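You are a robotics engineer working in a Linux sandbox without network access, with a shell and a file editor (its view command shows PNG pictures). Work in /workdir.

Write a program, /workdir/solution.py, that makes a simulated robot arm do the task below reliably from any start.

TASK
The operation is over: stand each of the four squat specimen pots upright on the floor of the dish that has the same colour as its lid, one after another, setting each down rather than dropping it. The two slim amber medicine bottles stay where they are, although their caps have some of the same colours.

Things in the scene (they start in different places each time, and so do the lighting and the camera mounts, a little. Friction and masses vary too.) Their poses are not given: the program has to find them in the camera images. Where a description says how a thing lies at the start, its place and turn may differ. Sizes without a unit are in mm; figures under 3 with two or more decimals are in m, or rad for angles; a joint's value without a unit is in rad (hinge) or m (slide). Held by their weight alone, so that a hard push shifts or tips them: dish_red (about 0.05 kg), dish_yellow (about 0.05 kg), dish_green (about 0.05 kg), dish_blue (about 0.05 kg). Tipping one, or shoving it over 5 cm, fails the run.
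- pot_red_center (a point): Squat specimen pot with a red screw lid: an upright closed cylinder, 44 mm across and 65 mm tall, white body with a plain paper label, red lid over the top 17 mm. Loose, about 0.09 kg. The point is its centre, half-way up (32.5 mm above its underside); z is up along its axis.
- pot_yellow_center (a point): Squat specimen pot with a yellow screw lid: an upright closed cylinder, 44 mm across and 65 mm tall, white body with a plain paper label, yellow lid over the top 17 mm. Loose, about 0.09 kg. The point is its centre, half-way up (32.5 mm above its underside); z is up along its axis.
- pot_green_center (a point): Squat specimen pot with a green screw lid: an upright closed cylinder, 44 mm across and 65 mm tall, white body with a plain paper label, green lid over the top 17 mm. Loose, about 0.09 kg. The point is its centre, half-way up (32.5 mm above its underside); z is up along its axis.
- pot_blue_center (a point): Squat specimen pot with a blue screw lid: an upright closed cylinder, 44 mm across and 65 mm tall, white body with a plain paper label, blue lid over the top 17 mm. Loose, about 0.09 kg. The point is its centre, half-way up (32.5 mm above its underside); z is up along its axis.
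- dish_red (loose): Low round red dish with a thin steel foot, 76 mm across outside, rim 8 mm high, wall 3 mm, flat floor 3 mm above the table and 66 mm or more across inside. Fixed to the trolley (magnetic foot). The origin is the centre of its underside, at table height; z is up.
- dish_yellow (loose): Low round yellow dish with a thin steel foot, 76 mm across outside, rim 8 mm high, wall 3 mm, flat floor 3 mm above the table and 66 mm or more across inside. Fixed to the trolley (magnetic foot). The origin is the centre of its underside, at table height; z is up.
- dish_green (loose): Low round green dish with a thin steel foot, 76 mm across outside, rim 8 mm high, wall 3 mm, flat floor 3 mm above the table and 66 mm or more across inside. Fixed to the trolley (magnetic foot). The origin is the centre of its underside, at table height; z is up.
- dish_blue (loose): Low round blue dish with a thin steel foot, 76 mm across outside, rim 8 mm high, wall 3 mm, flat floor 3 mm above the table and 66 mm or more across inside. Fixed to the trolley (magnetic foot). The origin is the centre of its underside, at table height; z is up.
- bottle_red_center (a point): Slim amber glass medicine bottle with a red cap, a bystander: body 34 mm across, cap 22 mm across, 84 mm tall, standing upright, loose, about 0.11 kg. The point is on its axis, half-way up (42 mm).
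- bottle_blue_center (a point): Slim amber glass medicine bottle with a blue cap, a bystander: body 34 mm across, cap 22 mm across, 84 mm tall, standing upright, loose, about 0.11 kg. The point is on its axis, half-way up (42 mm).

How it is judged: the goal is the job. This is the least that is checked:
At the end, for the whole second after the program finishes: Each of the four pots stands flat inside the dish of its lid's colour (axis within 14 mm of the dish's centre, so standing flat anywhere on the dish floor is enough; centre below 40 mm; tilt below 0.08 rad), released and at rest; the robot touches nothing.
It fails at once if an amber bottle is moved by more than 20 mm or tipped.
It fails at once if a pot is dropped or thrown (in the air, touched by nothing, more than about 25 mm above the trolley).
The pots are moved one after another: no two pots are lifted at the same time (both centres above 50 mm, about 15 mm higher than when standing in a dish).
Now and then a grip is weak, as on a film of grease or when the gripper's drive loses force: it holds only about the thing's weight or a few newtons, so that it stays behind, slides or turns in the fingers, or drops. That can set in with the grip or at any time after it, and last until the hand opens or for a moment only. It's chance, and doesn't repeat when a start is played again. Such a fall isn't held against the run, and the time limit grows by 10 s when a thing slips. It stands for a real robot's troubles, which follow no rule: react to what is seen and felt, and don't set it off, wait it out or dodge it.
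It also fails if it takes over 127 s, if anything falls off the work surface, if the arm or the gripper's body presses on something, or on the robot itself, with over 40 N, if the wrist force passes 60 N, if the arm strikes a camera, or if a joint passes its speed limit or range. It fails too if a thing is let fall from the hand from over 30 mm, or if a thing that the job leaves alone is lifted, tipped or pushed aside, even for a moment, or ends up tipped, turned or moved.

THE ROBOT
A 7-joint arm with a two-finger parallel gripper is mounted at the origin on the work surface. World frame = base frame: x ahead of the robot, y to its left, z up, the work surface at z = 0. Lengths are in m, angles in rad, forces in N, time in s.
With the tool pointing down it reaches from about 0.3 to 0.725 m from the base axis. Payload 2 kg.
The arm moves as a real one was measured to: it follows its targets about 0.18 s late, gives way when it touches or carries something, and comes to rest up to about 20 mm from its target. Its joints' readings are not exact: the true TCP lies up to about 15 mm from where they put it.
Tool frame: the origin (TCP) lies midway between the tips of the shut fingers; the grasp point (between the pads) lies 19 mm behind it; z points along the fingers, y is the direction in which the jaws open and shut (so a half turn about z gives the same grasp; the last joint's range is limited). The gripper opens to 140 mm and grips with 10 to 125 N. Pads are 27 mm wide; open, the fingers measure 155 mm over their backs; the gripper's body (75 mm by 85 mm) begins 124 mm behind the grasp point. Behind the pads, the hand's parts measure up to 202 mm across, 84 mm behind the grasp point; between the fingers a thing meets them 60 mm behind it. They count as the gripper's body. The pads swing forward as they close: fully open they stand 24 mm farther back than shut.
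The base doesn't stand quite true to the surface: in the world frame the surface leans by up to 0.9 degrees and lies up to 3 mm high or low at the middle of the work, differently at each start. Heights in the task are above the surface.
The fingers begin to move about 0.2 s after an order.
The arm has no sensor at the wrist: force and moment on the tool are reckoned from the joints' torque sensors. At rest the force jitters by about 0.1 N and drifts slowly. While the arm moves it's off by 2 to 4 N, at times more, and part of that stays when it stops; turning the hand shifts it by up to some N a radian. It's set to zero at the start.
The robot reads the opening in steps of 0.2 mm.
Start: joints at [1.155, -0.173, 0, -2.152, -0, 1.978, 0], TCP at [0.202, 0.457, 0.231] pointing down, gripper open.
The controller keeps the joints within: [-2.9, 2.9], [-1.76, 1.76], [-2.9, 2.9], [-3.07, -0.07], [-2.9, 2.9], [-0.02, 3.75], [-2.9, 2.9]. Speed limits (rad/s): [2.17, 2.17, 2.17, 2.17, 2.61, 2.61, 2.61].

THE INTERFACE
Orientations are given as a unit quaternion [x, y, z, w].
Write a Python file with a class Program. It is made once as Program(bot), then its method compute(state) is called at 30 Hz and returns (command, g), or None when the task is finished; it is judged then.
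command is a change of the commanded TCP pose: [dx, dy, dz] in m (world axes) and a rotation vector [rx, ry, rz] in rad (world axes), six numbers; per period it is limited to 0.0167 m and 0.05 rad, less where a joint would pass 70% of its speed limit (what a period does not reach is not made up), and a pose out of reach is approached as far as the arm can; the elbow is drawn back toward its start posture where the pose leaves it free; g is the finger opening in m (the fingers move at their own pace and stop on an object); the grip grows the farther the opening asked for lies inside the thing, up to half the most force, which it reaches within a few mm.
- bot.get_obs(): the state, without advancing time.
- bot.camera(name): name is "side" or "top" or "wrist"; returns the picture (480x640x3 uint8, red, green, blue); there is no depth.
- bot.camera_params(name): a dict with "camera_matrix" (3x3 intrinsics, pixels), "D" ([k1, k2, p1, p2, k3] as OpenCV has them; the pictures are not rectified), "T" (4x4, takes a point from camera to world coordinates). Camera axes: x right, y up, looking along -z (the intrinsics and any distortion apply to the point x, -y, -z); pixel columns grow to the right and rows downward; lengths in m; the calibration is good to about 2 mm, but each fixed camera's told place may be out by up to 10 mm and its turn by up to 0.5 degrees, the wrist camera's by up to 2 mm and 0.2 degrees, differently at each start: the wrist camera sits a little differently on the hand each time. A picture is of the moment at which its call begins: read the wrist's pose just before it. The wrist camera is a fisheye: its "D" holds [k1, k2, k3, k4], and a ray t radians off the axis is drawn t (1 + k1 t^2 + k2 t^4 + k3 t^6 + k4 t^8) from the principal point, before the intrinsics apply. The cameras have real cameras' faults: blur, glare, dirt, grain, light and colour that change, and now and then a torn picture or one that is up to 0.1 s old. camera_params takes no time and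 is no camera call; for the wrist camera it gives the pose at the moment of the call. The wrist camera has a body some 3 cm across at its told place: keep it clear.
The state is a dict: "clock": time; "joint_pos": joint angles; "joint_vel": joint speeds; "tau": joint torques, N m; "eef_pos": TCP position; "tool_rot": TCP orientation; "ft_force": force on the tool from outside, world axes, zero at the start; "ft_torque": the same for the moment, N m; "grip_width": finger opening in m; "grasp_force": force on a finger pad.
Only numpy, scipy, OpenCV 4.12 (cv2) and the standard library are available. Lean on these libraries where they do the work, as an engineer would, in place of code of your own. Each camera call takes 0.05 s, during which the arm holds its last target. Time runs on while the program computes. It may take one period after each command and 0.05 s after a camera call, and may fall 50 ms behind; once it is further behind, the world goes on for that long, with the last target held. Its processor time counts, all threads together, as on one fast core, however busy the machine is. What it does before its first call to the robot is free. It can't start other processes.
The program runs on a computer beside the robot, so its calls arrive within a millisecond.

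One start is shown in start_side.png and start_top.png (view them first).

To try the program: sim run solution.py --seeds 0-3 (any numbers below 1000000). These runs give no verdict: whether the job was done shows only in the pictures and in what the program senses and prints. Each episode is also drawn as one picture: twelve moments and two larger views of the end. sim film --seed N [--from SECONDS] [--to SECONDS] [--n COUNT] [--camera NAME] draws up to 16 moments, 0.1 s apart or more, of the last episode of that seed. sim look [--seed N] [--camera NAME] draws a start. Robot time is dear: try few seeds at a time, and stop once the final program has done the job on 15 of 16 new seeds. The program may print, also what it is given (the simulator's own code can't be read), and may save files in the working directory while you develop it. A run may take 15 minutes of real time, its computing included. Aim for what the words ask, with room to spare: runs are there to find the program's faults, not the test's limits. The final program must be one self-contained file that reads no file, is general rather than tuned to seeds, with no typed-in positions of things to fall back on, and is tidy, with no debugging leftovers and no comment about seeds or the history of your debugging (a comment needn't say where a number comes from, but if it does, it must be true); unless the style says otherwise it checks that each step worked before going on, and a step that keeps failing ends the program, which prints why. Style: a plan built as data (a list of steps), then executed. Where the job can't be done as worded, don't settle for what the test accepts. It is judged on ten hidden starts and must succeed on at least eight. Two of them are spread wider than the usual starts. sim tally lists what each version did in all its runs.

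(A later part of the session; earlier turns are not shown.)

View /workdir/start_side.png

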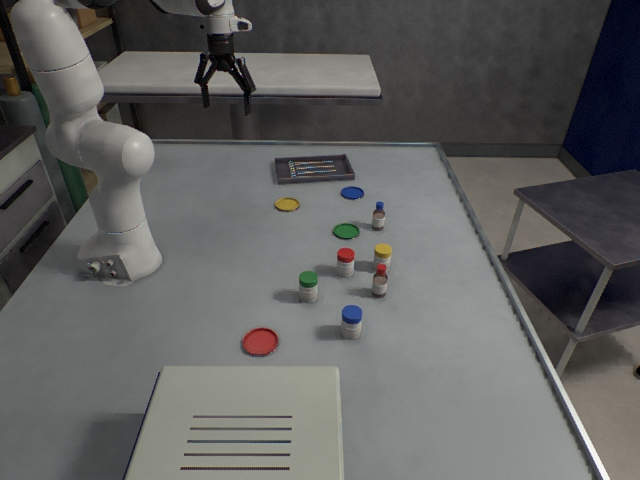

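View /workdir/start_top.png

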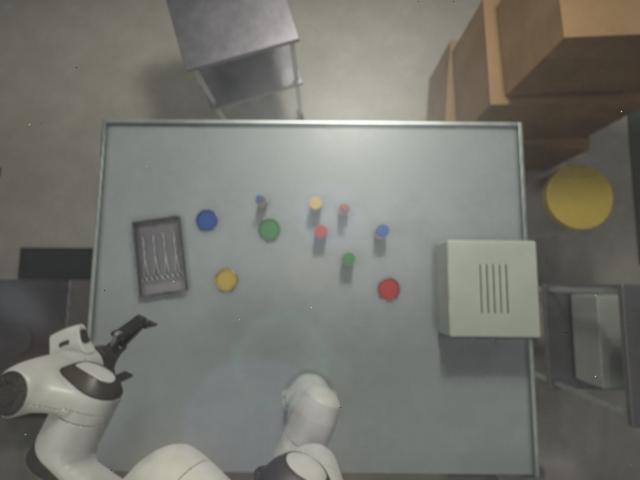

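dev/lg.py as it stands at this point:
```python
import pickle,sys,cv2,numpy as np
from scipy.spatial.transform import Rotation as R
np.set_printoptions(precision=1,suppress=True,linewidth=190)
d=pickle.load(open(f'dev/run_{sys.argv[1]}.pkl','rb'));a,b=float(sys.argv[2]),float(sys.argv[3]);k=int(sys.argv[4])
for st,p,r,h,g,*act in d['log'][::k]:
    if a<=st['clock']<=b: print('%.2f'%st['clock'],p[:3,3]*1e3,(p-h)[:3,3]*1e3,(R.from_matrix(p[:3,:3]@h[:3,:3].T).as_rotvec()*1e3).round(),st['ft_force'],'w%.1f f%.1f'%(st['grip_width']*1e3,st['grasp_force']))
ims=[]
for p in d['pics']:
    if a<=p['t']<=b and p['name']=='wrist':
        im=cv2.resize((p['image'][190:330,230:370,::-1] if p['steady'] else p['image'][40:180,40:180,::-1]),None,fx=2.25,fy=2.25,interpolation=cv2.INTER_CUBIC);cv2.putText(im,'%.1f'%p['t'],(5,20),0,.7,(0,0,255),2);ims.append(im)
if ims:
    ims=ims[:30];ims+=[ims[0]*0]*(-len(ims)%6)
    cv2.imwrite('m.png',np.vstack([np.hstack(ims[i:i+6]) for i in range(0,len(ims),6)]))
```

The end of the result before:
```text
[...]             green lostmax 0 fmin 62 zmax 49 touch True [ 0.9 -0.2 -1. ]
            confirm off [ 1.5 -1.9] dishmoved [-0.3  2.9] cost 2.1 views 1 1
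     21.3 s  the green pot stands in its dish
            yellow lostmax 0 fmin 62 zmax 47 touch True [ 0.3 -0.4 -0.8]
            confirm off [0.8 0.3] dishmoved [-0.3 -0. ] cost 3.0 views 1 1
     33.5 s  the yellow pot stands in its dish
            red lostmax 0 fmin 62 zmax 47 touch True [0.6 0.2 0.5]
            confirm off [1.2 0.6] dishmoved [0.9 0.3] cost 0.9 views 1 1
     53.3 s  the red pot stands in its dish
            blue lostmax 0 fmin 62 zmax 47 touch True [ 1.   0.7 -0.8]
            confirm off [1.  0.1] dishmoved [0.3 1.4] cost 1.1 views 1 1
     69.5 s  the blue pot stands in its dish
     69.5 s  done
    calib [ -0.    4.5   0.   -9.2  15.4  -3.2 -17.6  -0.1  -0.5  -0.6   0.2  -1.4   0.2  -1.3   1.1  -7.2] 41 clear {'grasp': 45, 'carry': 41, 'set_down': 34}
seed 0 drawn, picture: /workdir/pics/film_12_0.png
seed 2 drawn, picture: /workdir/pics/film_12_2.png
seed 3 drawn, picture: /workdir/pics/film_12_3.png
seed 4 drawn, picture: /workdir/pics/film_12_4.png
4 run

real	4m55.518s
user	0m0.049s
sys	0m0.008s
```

```bash
cd /workdir; python3 dev/lg.py 20070_0625 17 19.6 6; cp m.png m2.png; python3 - <<'E'
import pickle
for i in('15741_0625','15721_0625'):
  d=pickle.load(open(f'dev/run_{i}.pkl','rb'));print([(round(n[0],1),n[1][:12]) for n in d['notes']])
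E
python3 dev/lg.py 15741_0625 58.5 65 6
```

View /workdir/m2.png

View /workdir/m.png

View /workdir/pics/film_12_2.png

```text
17.11 [333.   53.6  44. ] [-1.7 -0.6 -1.3] [-2. -1. -0.] [-0.6 -2.4 -0.8] w41.9 f61.8
17.41 [329.1  95.6  47. ] [-1.1 -1.6  1.7] [ -2. -10.   1.] [-1.3 -2.4 -3.1] w41.9 f61.8
17.71 [329.3 137.6  49.7] [-0.7 -1.8  4.4] [ -1. -14.   2.] [-1.1 -2.7 -1. ] w41.9 f61.8
18.01 [332.8 179.6  48.5] [-1.8  0.2  3.1] [ 5. -4.  1.] [ 0.5 -3.2 -1.4] w41.9 f61.8
18.31 [337.6 217.9  46.8] [-0.9  0.8  1.4] [5. 1. 2.] [-1.8 -1.  -1.9] w41.9 f61.8
18.61 [338.5 252.8  45.7] [-0.8  1.1  0.3] [5. 0. 2.] [-0.1 -1.5 -1.5] w41.9 f61.8
18.91 [338.5 282.9  43.7] [-1.7  0.5 -1.7] [4. 2. 2.] [-0.4 -0.3 -2. ] w41.9 f61.8
19.21 [343.6 308.5  44.5] [-1.6  0.8 -0.8] [3. 1. 2.] [ 0.1 -1.3  0.2] w41.9 f61.8
19.56 [354.4 330.3  44.3] [ 0.9  1.7 -0. ] [1. 1. 7.] [-1.6 -0.  -1.5] w41.9 f61.8
[(10.4, 'approach red'), (12.1, 'grasp red'), (15.2, 'carry red'), (18.1, 'set_down red'), (21.3, 'confirm red'), (23.8, 'the red pot '), (23.8, 'approach gre'), (26.0, 'grasp green'), (28.7, 'carry green'), (35.3, 'set_down gre'), (38.3, 'confirm gree'), (40.3, 'the green po'), (40.3, 'approach yel'), (43.2, 'grasp yellow'), (46.1, 'carry yellow'), (49.4, 'set_down yel'), (52.9, 'confirm yell'), (55.2, 'the yellow p'), (55.2, 'approach blu'), (56.7, 'grasp blue'), (59.5, 'carry blue'), (62.0, 'set_down blu'), (65.0, 'confirm blue'), (67.2, 'the blue pot'), (67.2, 'done')]
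[(8.2, 'approach gre'), (10.1, 'grasp green'), (12.9, 'carry green'), (16.1, 'set_down gre'), (19.2, 'confirm gree'), (21.3, 'the green po'), (21.3, 'approach yel'), (22.8, 'grasp yellow'), (25.5, 'carry yellow'), (28.1, 'set_down yel'), (31.3, 'confirm yell'), (33.5, 'the yellow p'), (33.5, 'approach red'), (37.6, 'grasp red'), (40.4, 'carry red'), (47.4, 'set_down red'), (50.6, 'confirm red'), (53.3, 'the red pot '), (53.3, 'approach blu'), (58.0, 'grasp blue'), (60.6, 'carry blue'), (64.0, 'set_down blu'), (67.2, 'confirm blue'), (69.5, 'the blue pot'), (69.5, 'done')]
58.53 [653.5 109.4  29.9] [-0.8 -0.1 -2.4] [-1.  2. -2.] [ 0.5 -1.2 -1.5] w72.0 f0.0
58.73 [653.8 109.3  21. ] [-0.6 -0.1 -1.6] [-0.  2. -3.] [-2.3 -1.3 -2.3] w72.0 f0.0
58.93 [655.5 109.7  20.9] [ 1.1  0.2 -0.2] [ 1. -3. -3.] [-1.6  0.6 -2.3] w72.0 f0.0
59.13 [655.5 109.6  20.9] [ 1.1  0.2 -0.2] [ 1. -3. -4.] [-0.8  0.5 -2.7] w49.7 f0.0
59.33 [656.  109.7  21.8] [1.6 0.2 2.8] [ 1. -4. -5.] [-0.8 -1.  -3.6] w41.9 f62.0
59.78 [656.6 109.8  23. ] [2.2 0.3 1.1] [ 1. -6. -4.] [-1.3 -0.8 -4.5] w41.9 f62.0
60.08 [659.5 110.2  39.8] [5.1 0.7 5.4] [  2. -14.  -4.] [ 1.2 -0.3 -3.4] w41.9 f62.0
60.38 [657.1 109.8  47.8] [2.8 0.3 3.6] [ 1. -9. -4.] [-0.4 -1.8 -4.3] w41.9 f62.1
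60.68 [655.  109.5  47. ] [2.6 0.5 1.2] [ 0. -4. -3.] [ 0.3 -0.7 -1.8] w41.9 f62.1
60.98 [640.6 109.4  43.7] [ 3.9  0.4 -2.1] [0. 5. 1.] [ 1.2 -0.6 -2. ] w41.9 f62.1
61.28 [611.8 118.4  46.3] [ 1.3 -0.4  0.5] [-1.  4. 10.] [ 0.5 -0.8 -2.7] w41.9 f62.1
61.58 [585.9 138.3  45.6] [-0.8  0.2 -0.3] [-2.  3.  8.] [ 1.8 -0.6 -2.4] w41.5 f64.9
61.88 [569.8 154.5  45.9] [-2.   0.2  0.1] [-2.  2.  5.] [ 1.  -0.7 -3.1] w41.5 f64.9
62.13 [566.7 157.8  45.7] [-1.3 -0.9  0.1] [-2.  1.  2.] [ 0.8 -2.3 -3. ] w41.5 f64.9
62.33 [563.5 157.   42.4] [-4.1 -2.2 -0.9] [-2.  5. -0.] [-0.4 -1.3 -2.9] w41.5 f64.9
62.53 [566.3 158.1  40.8] [-1.1 -1.3  1.1] [ 1. -3. -1.] [-1.9 -0.5 -1.6] w41.5 f65.0
62.73 [566.2 159.   37.5] [-1.2 -0.4  1.8] [ 1. -3.  0.] [-2.1 -1.9 -1.4] w41.5 f65.0
62.93 [566.  159.1  31.9] [-1.5 -0.2  0.2] [ 1. -1.  0.] [ 0.7 -0.2 -2.5] w41.5 f65.0
63.13 [566.6 159.4  28.2] [-0.8  0.   0.5] [ 1. -2.  0.] [-1.4 -0.5 -0. ] w41.5 f65.0
63.33 [566.9 159.5  28. ] [ 0.  0. -0.] [ 0. -0. -0.] [-2.3 -0.9  5.5] w41.5 f65.4
63.53 [566.9 159.6  28. ] [ 0.   0.1 -0. ] [ 0. -0.  0.] [-2.3 -1.5  4.9] w41.5 f65.6
63.73 [566.7 159.6  27.7] [-0.2  0.1 -0.3] [-0.  0.  0.] [-1.4 -0.9  0.4] w70.8 f0.0
63.93 [566.7 159.8  27.7] [-0.2  0.3 -0.3] [-0.  0.  1.] [-1.5 -1.3 -0.4] w72.0 f0.0
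64.13 [567.4 160.   28.8] [ 0.5  0.5 -2.7] [ 0. -2.  1.] [-0.3 -0.8 -1.7] w72.0 f0.0
64.33 [570.6 160.8  44.9] [ 3.7  1.2 -2.3] [ 1. -7.  1.] [ 1.4 -0.8 -3.4] w72.0 f0.0
64.53 [570.8 160.5  76.2] [3.9 1.  2.8] [  1. -10.   1.] [ 0.6 -1.2 -2.4] w72.0 f0.0
64.73 [567.8 159.7 104.8] [0.8 0.2 4.2] [-1. -5. -0.] [-0.1 -1.5 -2.3] w72.0 f0.0
64.93 [566.8 159.6 122.2] [-0.1  0.   3.9] [-0. -4. -1.] [-0.1 -0.1 -1. ] w72.0 f0.0
```

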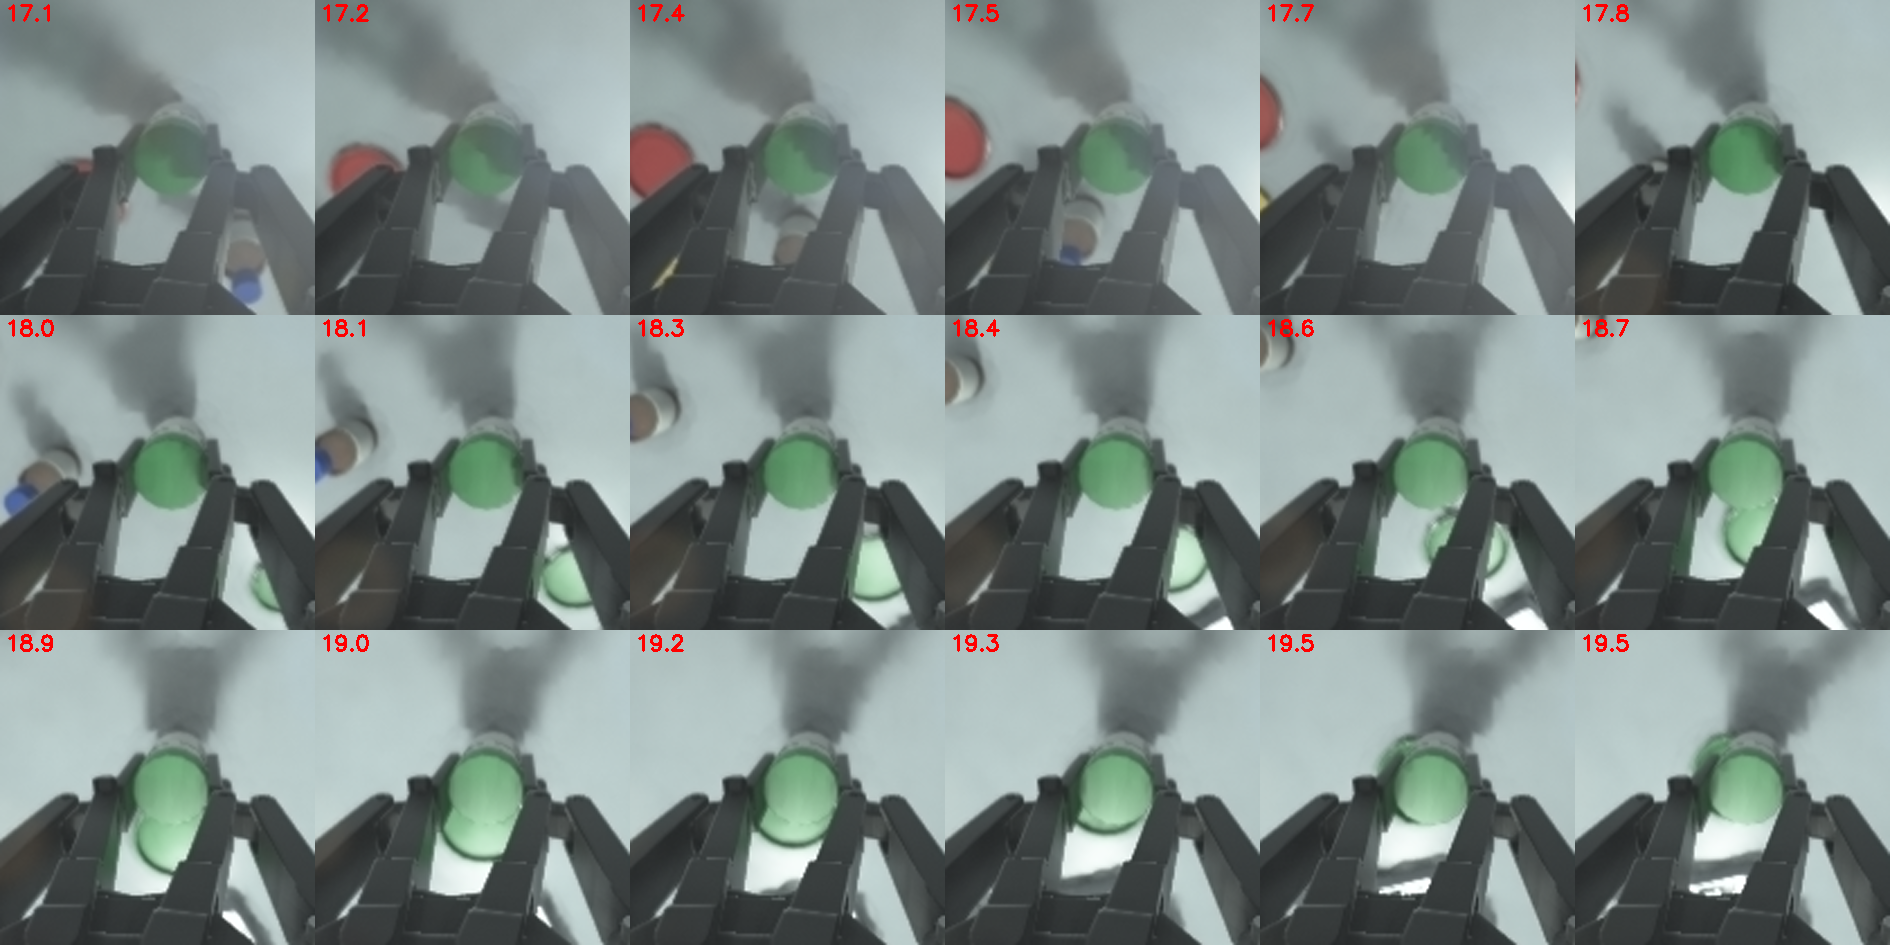

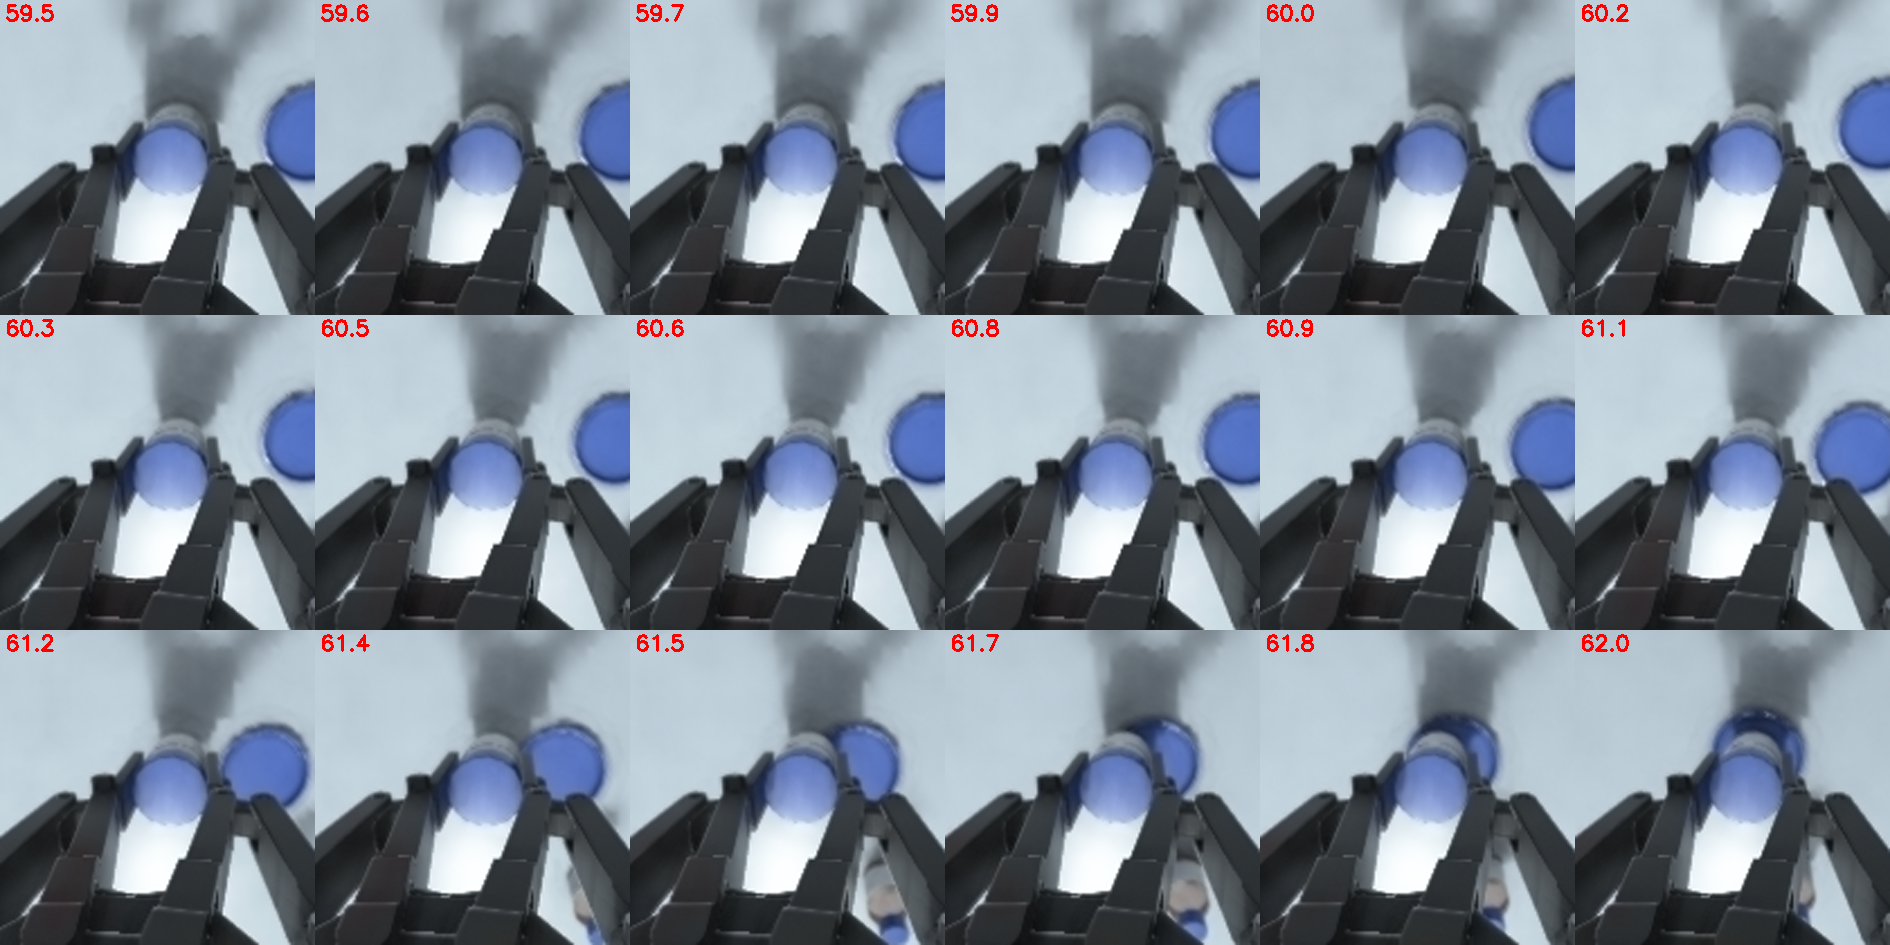

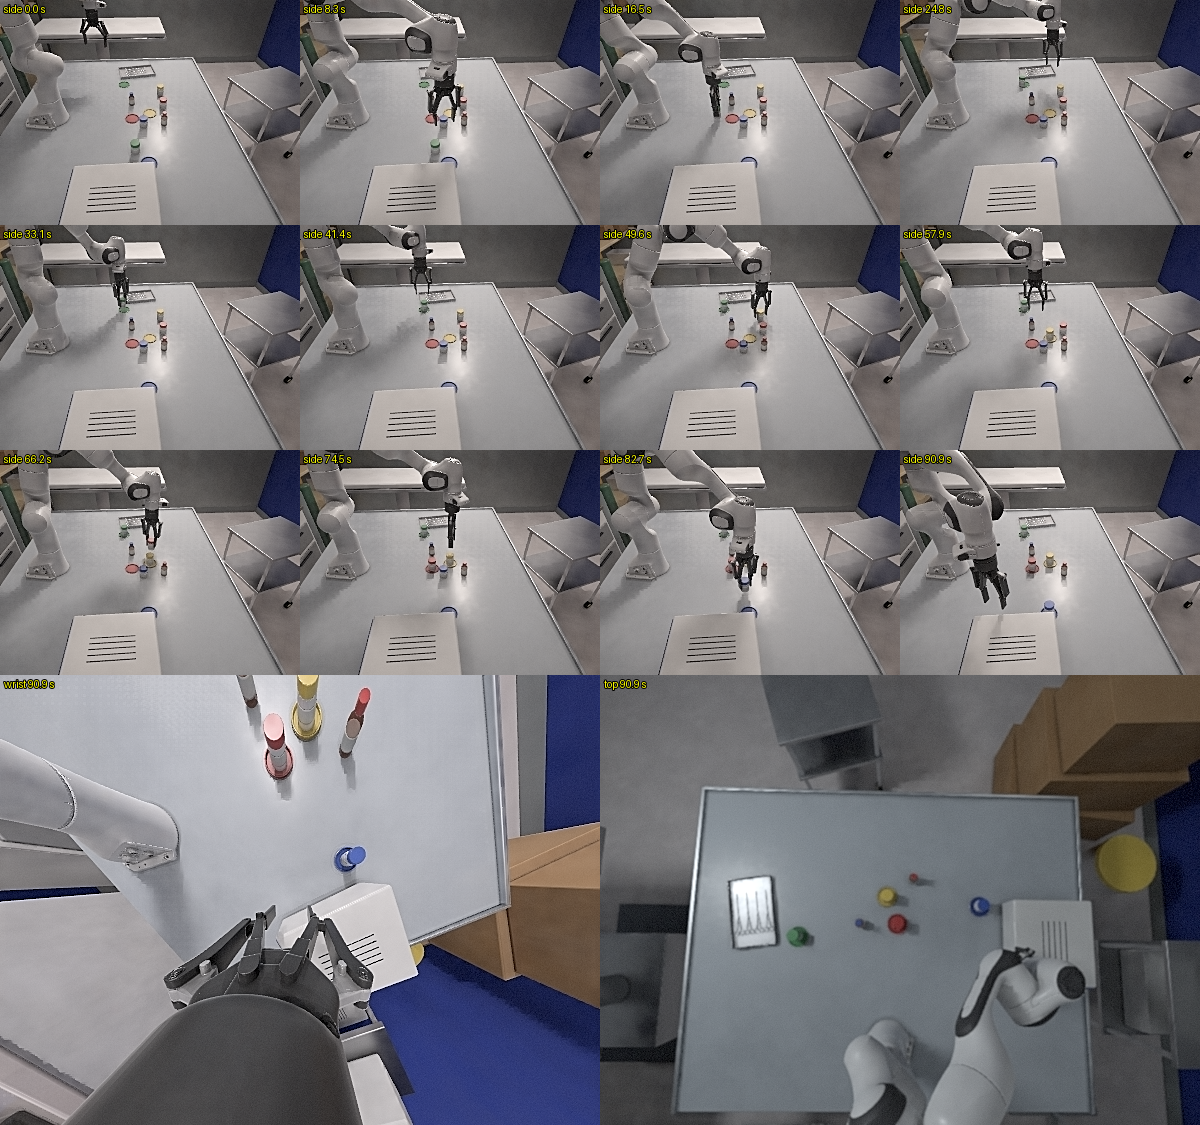

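```bash
cd /workdir; cat > dev/t7.py <<'E'
exec(open('dev/ld.py').read())
tiles=[]
for i in sys.argv[1:]:
    d,cal,P=load(i);neg=[]
    for n,nx in zip(d['notes'],d['notes'][1:]):
        if not n[1].startswith('confirm') or 'fail' in n[1]: continue
        cal.adopt(n[3]);col=n[1].split()[1];T={k:Thing(*k,*v) for k,v in n[2].items()};dish=T['dish',col]
        for p in P:
            pos=n[0]<p.t<=nx[0]+1e-6
            if not(pos or p.on_wrist and p.t<10 and np.linalg.norm(p.eye[:2]-dish.xy)<.25): continue
            pf=PairFit(dish,T.get(('bottle',col)));pf.add(p,dish.xy,.12)
            if not pf.views: continue
            a,b=pf.standing_in_dish();l,r=pf.distances(pf.views[0],a,b)
            info=(round(float(pf.cost(a,b)),1),int(np.sum((abs(l)<2.5)&(r>l))),round(float(np.linalg.norm(a.xy-b.xy)*1e3)))
            if not pos: neg.append(info);continue
            im=p.plan_view(np.r_[dish.xy,.03],.08,.0005)[...,::-1].copy()
            for pt,m in zip(pf.views[0].points,pf.misfit(a,b)): cv2.circle(im,tuple(((pt-dish.xy+.08)/.0005).astype(int)),2,(0,0,0) if abs(m)<2.5 else (255,0,255),-1)
            cv2.putText(im,str(info),(5,20),0,.6,(0,0,255),2);tiles.append(im)
    print('empty',neg)
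tiles=tiles[:30];tiles+=[tiles[0]*0]*(-len(tiles)%6);cv2.imwrite('m.png',np.vstack([np.hstack(tiles[i:i+6]) for i in range(0,len(tiles),6)]))
E
python3 dev/t7.py 93494_0625 20070_0625 15741_0625 15721_0625
cat > dev/t8.py <<'E'
exec(open('dev/ld.py').read())
d,cal,P=load('20070_0625');cal.adopt(d['notes'][-1][3])
cv2.imwrite('m2.png',np.vstack([np.hstack([p.plan_view(np.array([.45,-.45,z]),(.25,.15),.001)[...,::-1] for p in(P[0],P[2],P[-1])]) for z in(0,.1,.14)]))
E
python3 dev/t8.py
```

View /workdir/m.png

View /workdir/m2.png

```text
empty [(1.6, 3, 14), (0.5, 11, 22), (2.3, 6, 26), (1.4, 6, 27), (4.3, 13, 85), (0.4, 0, 0)]
empty [(0.2, 0, 118), (1.7, 6, 27), (0.2, 3, 0), (1.7, 7, 29), (1.7, 6, 25), (2.5, 7, 21), (1.9, 8, 16), (0.8, 3, 15), (1.6, 7, 17)]
empty [(0.6, 0, 14), (1.8, 6, 29), (0.1, 0, 69), (0.4, 8, 17), (0.5, 6, 4), (7.6, 0, 14), (4.9, 0, 14)]
empty [(1.0, 0, 13), (1.2, 8, 21), (6.9, 9, 9), (7.1, 0, 12), (0.3, 0, 25), (2.3, 6, 28), (0.5, 13, 24)]
```

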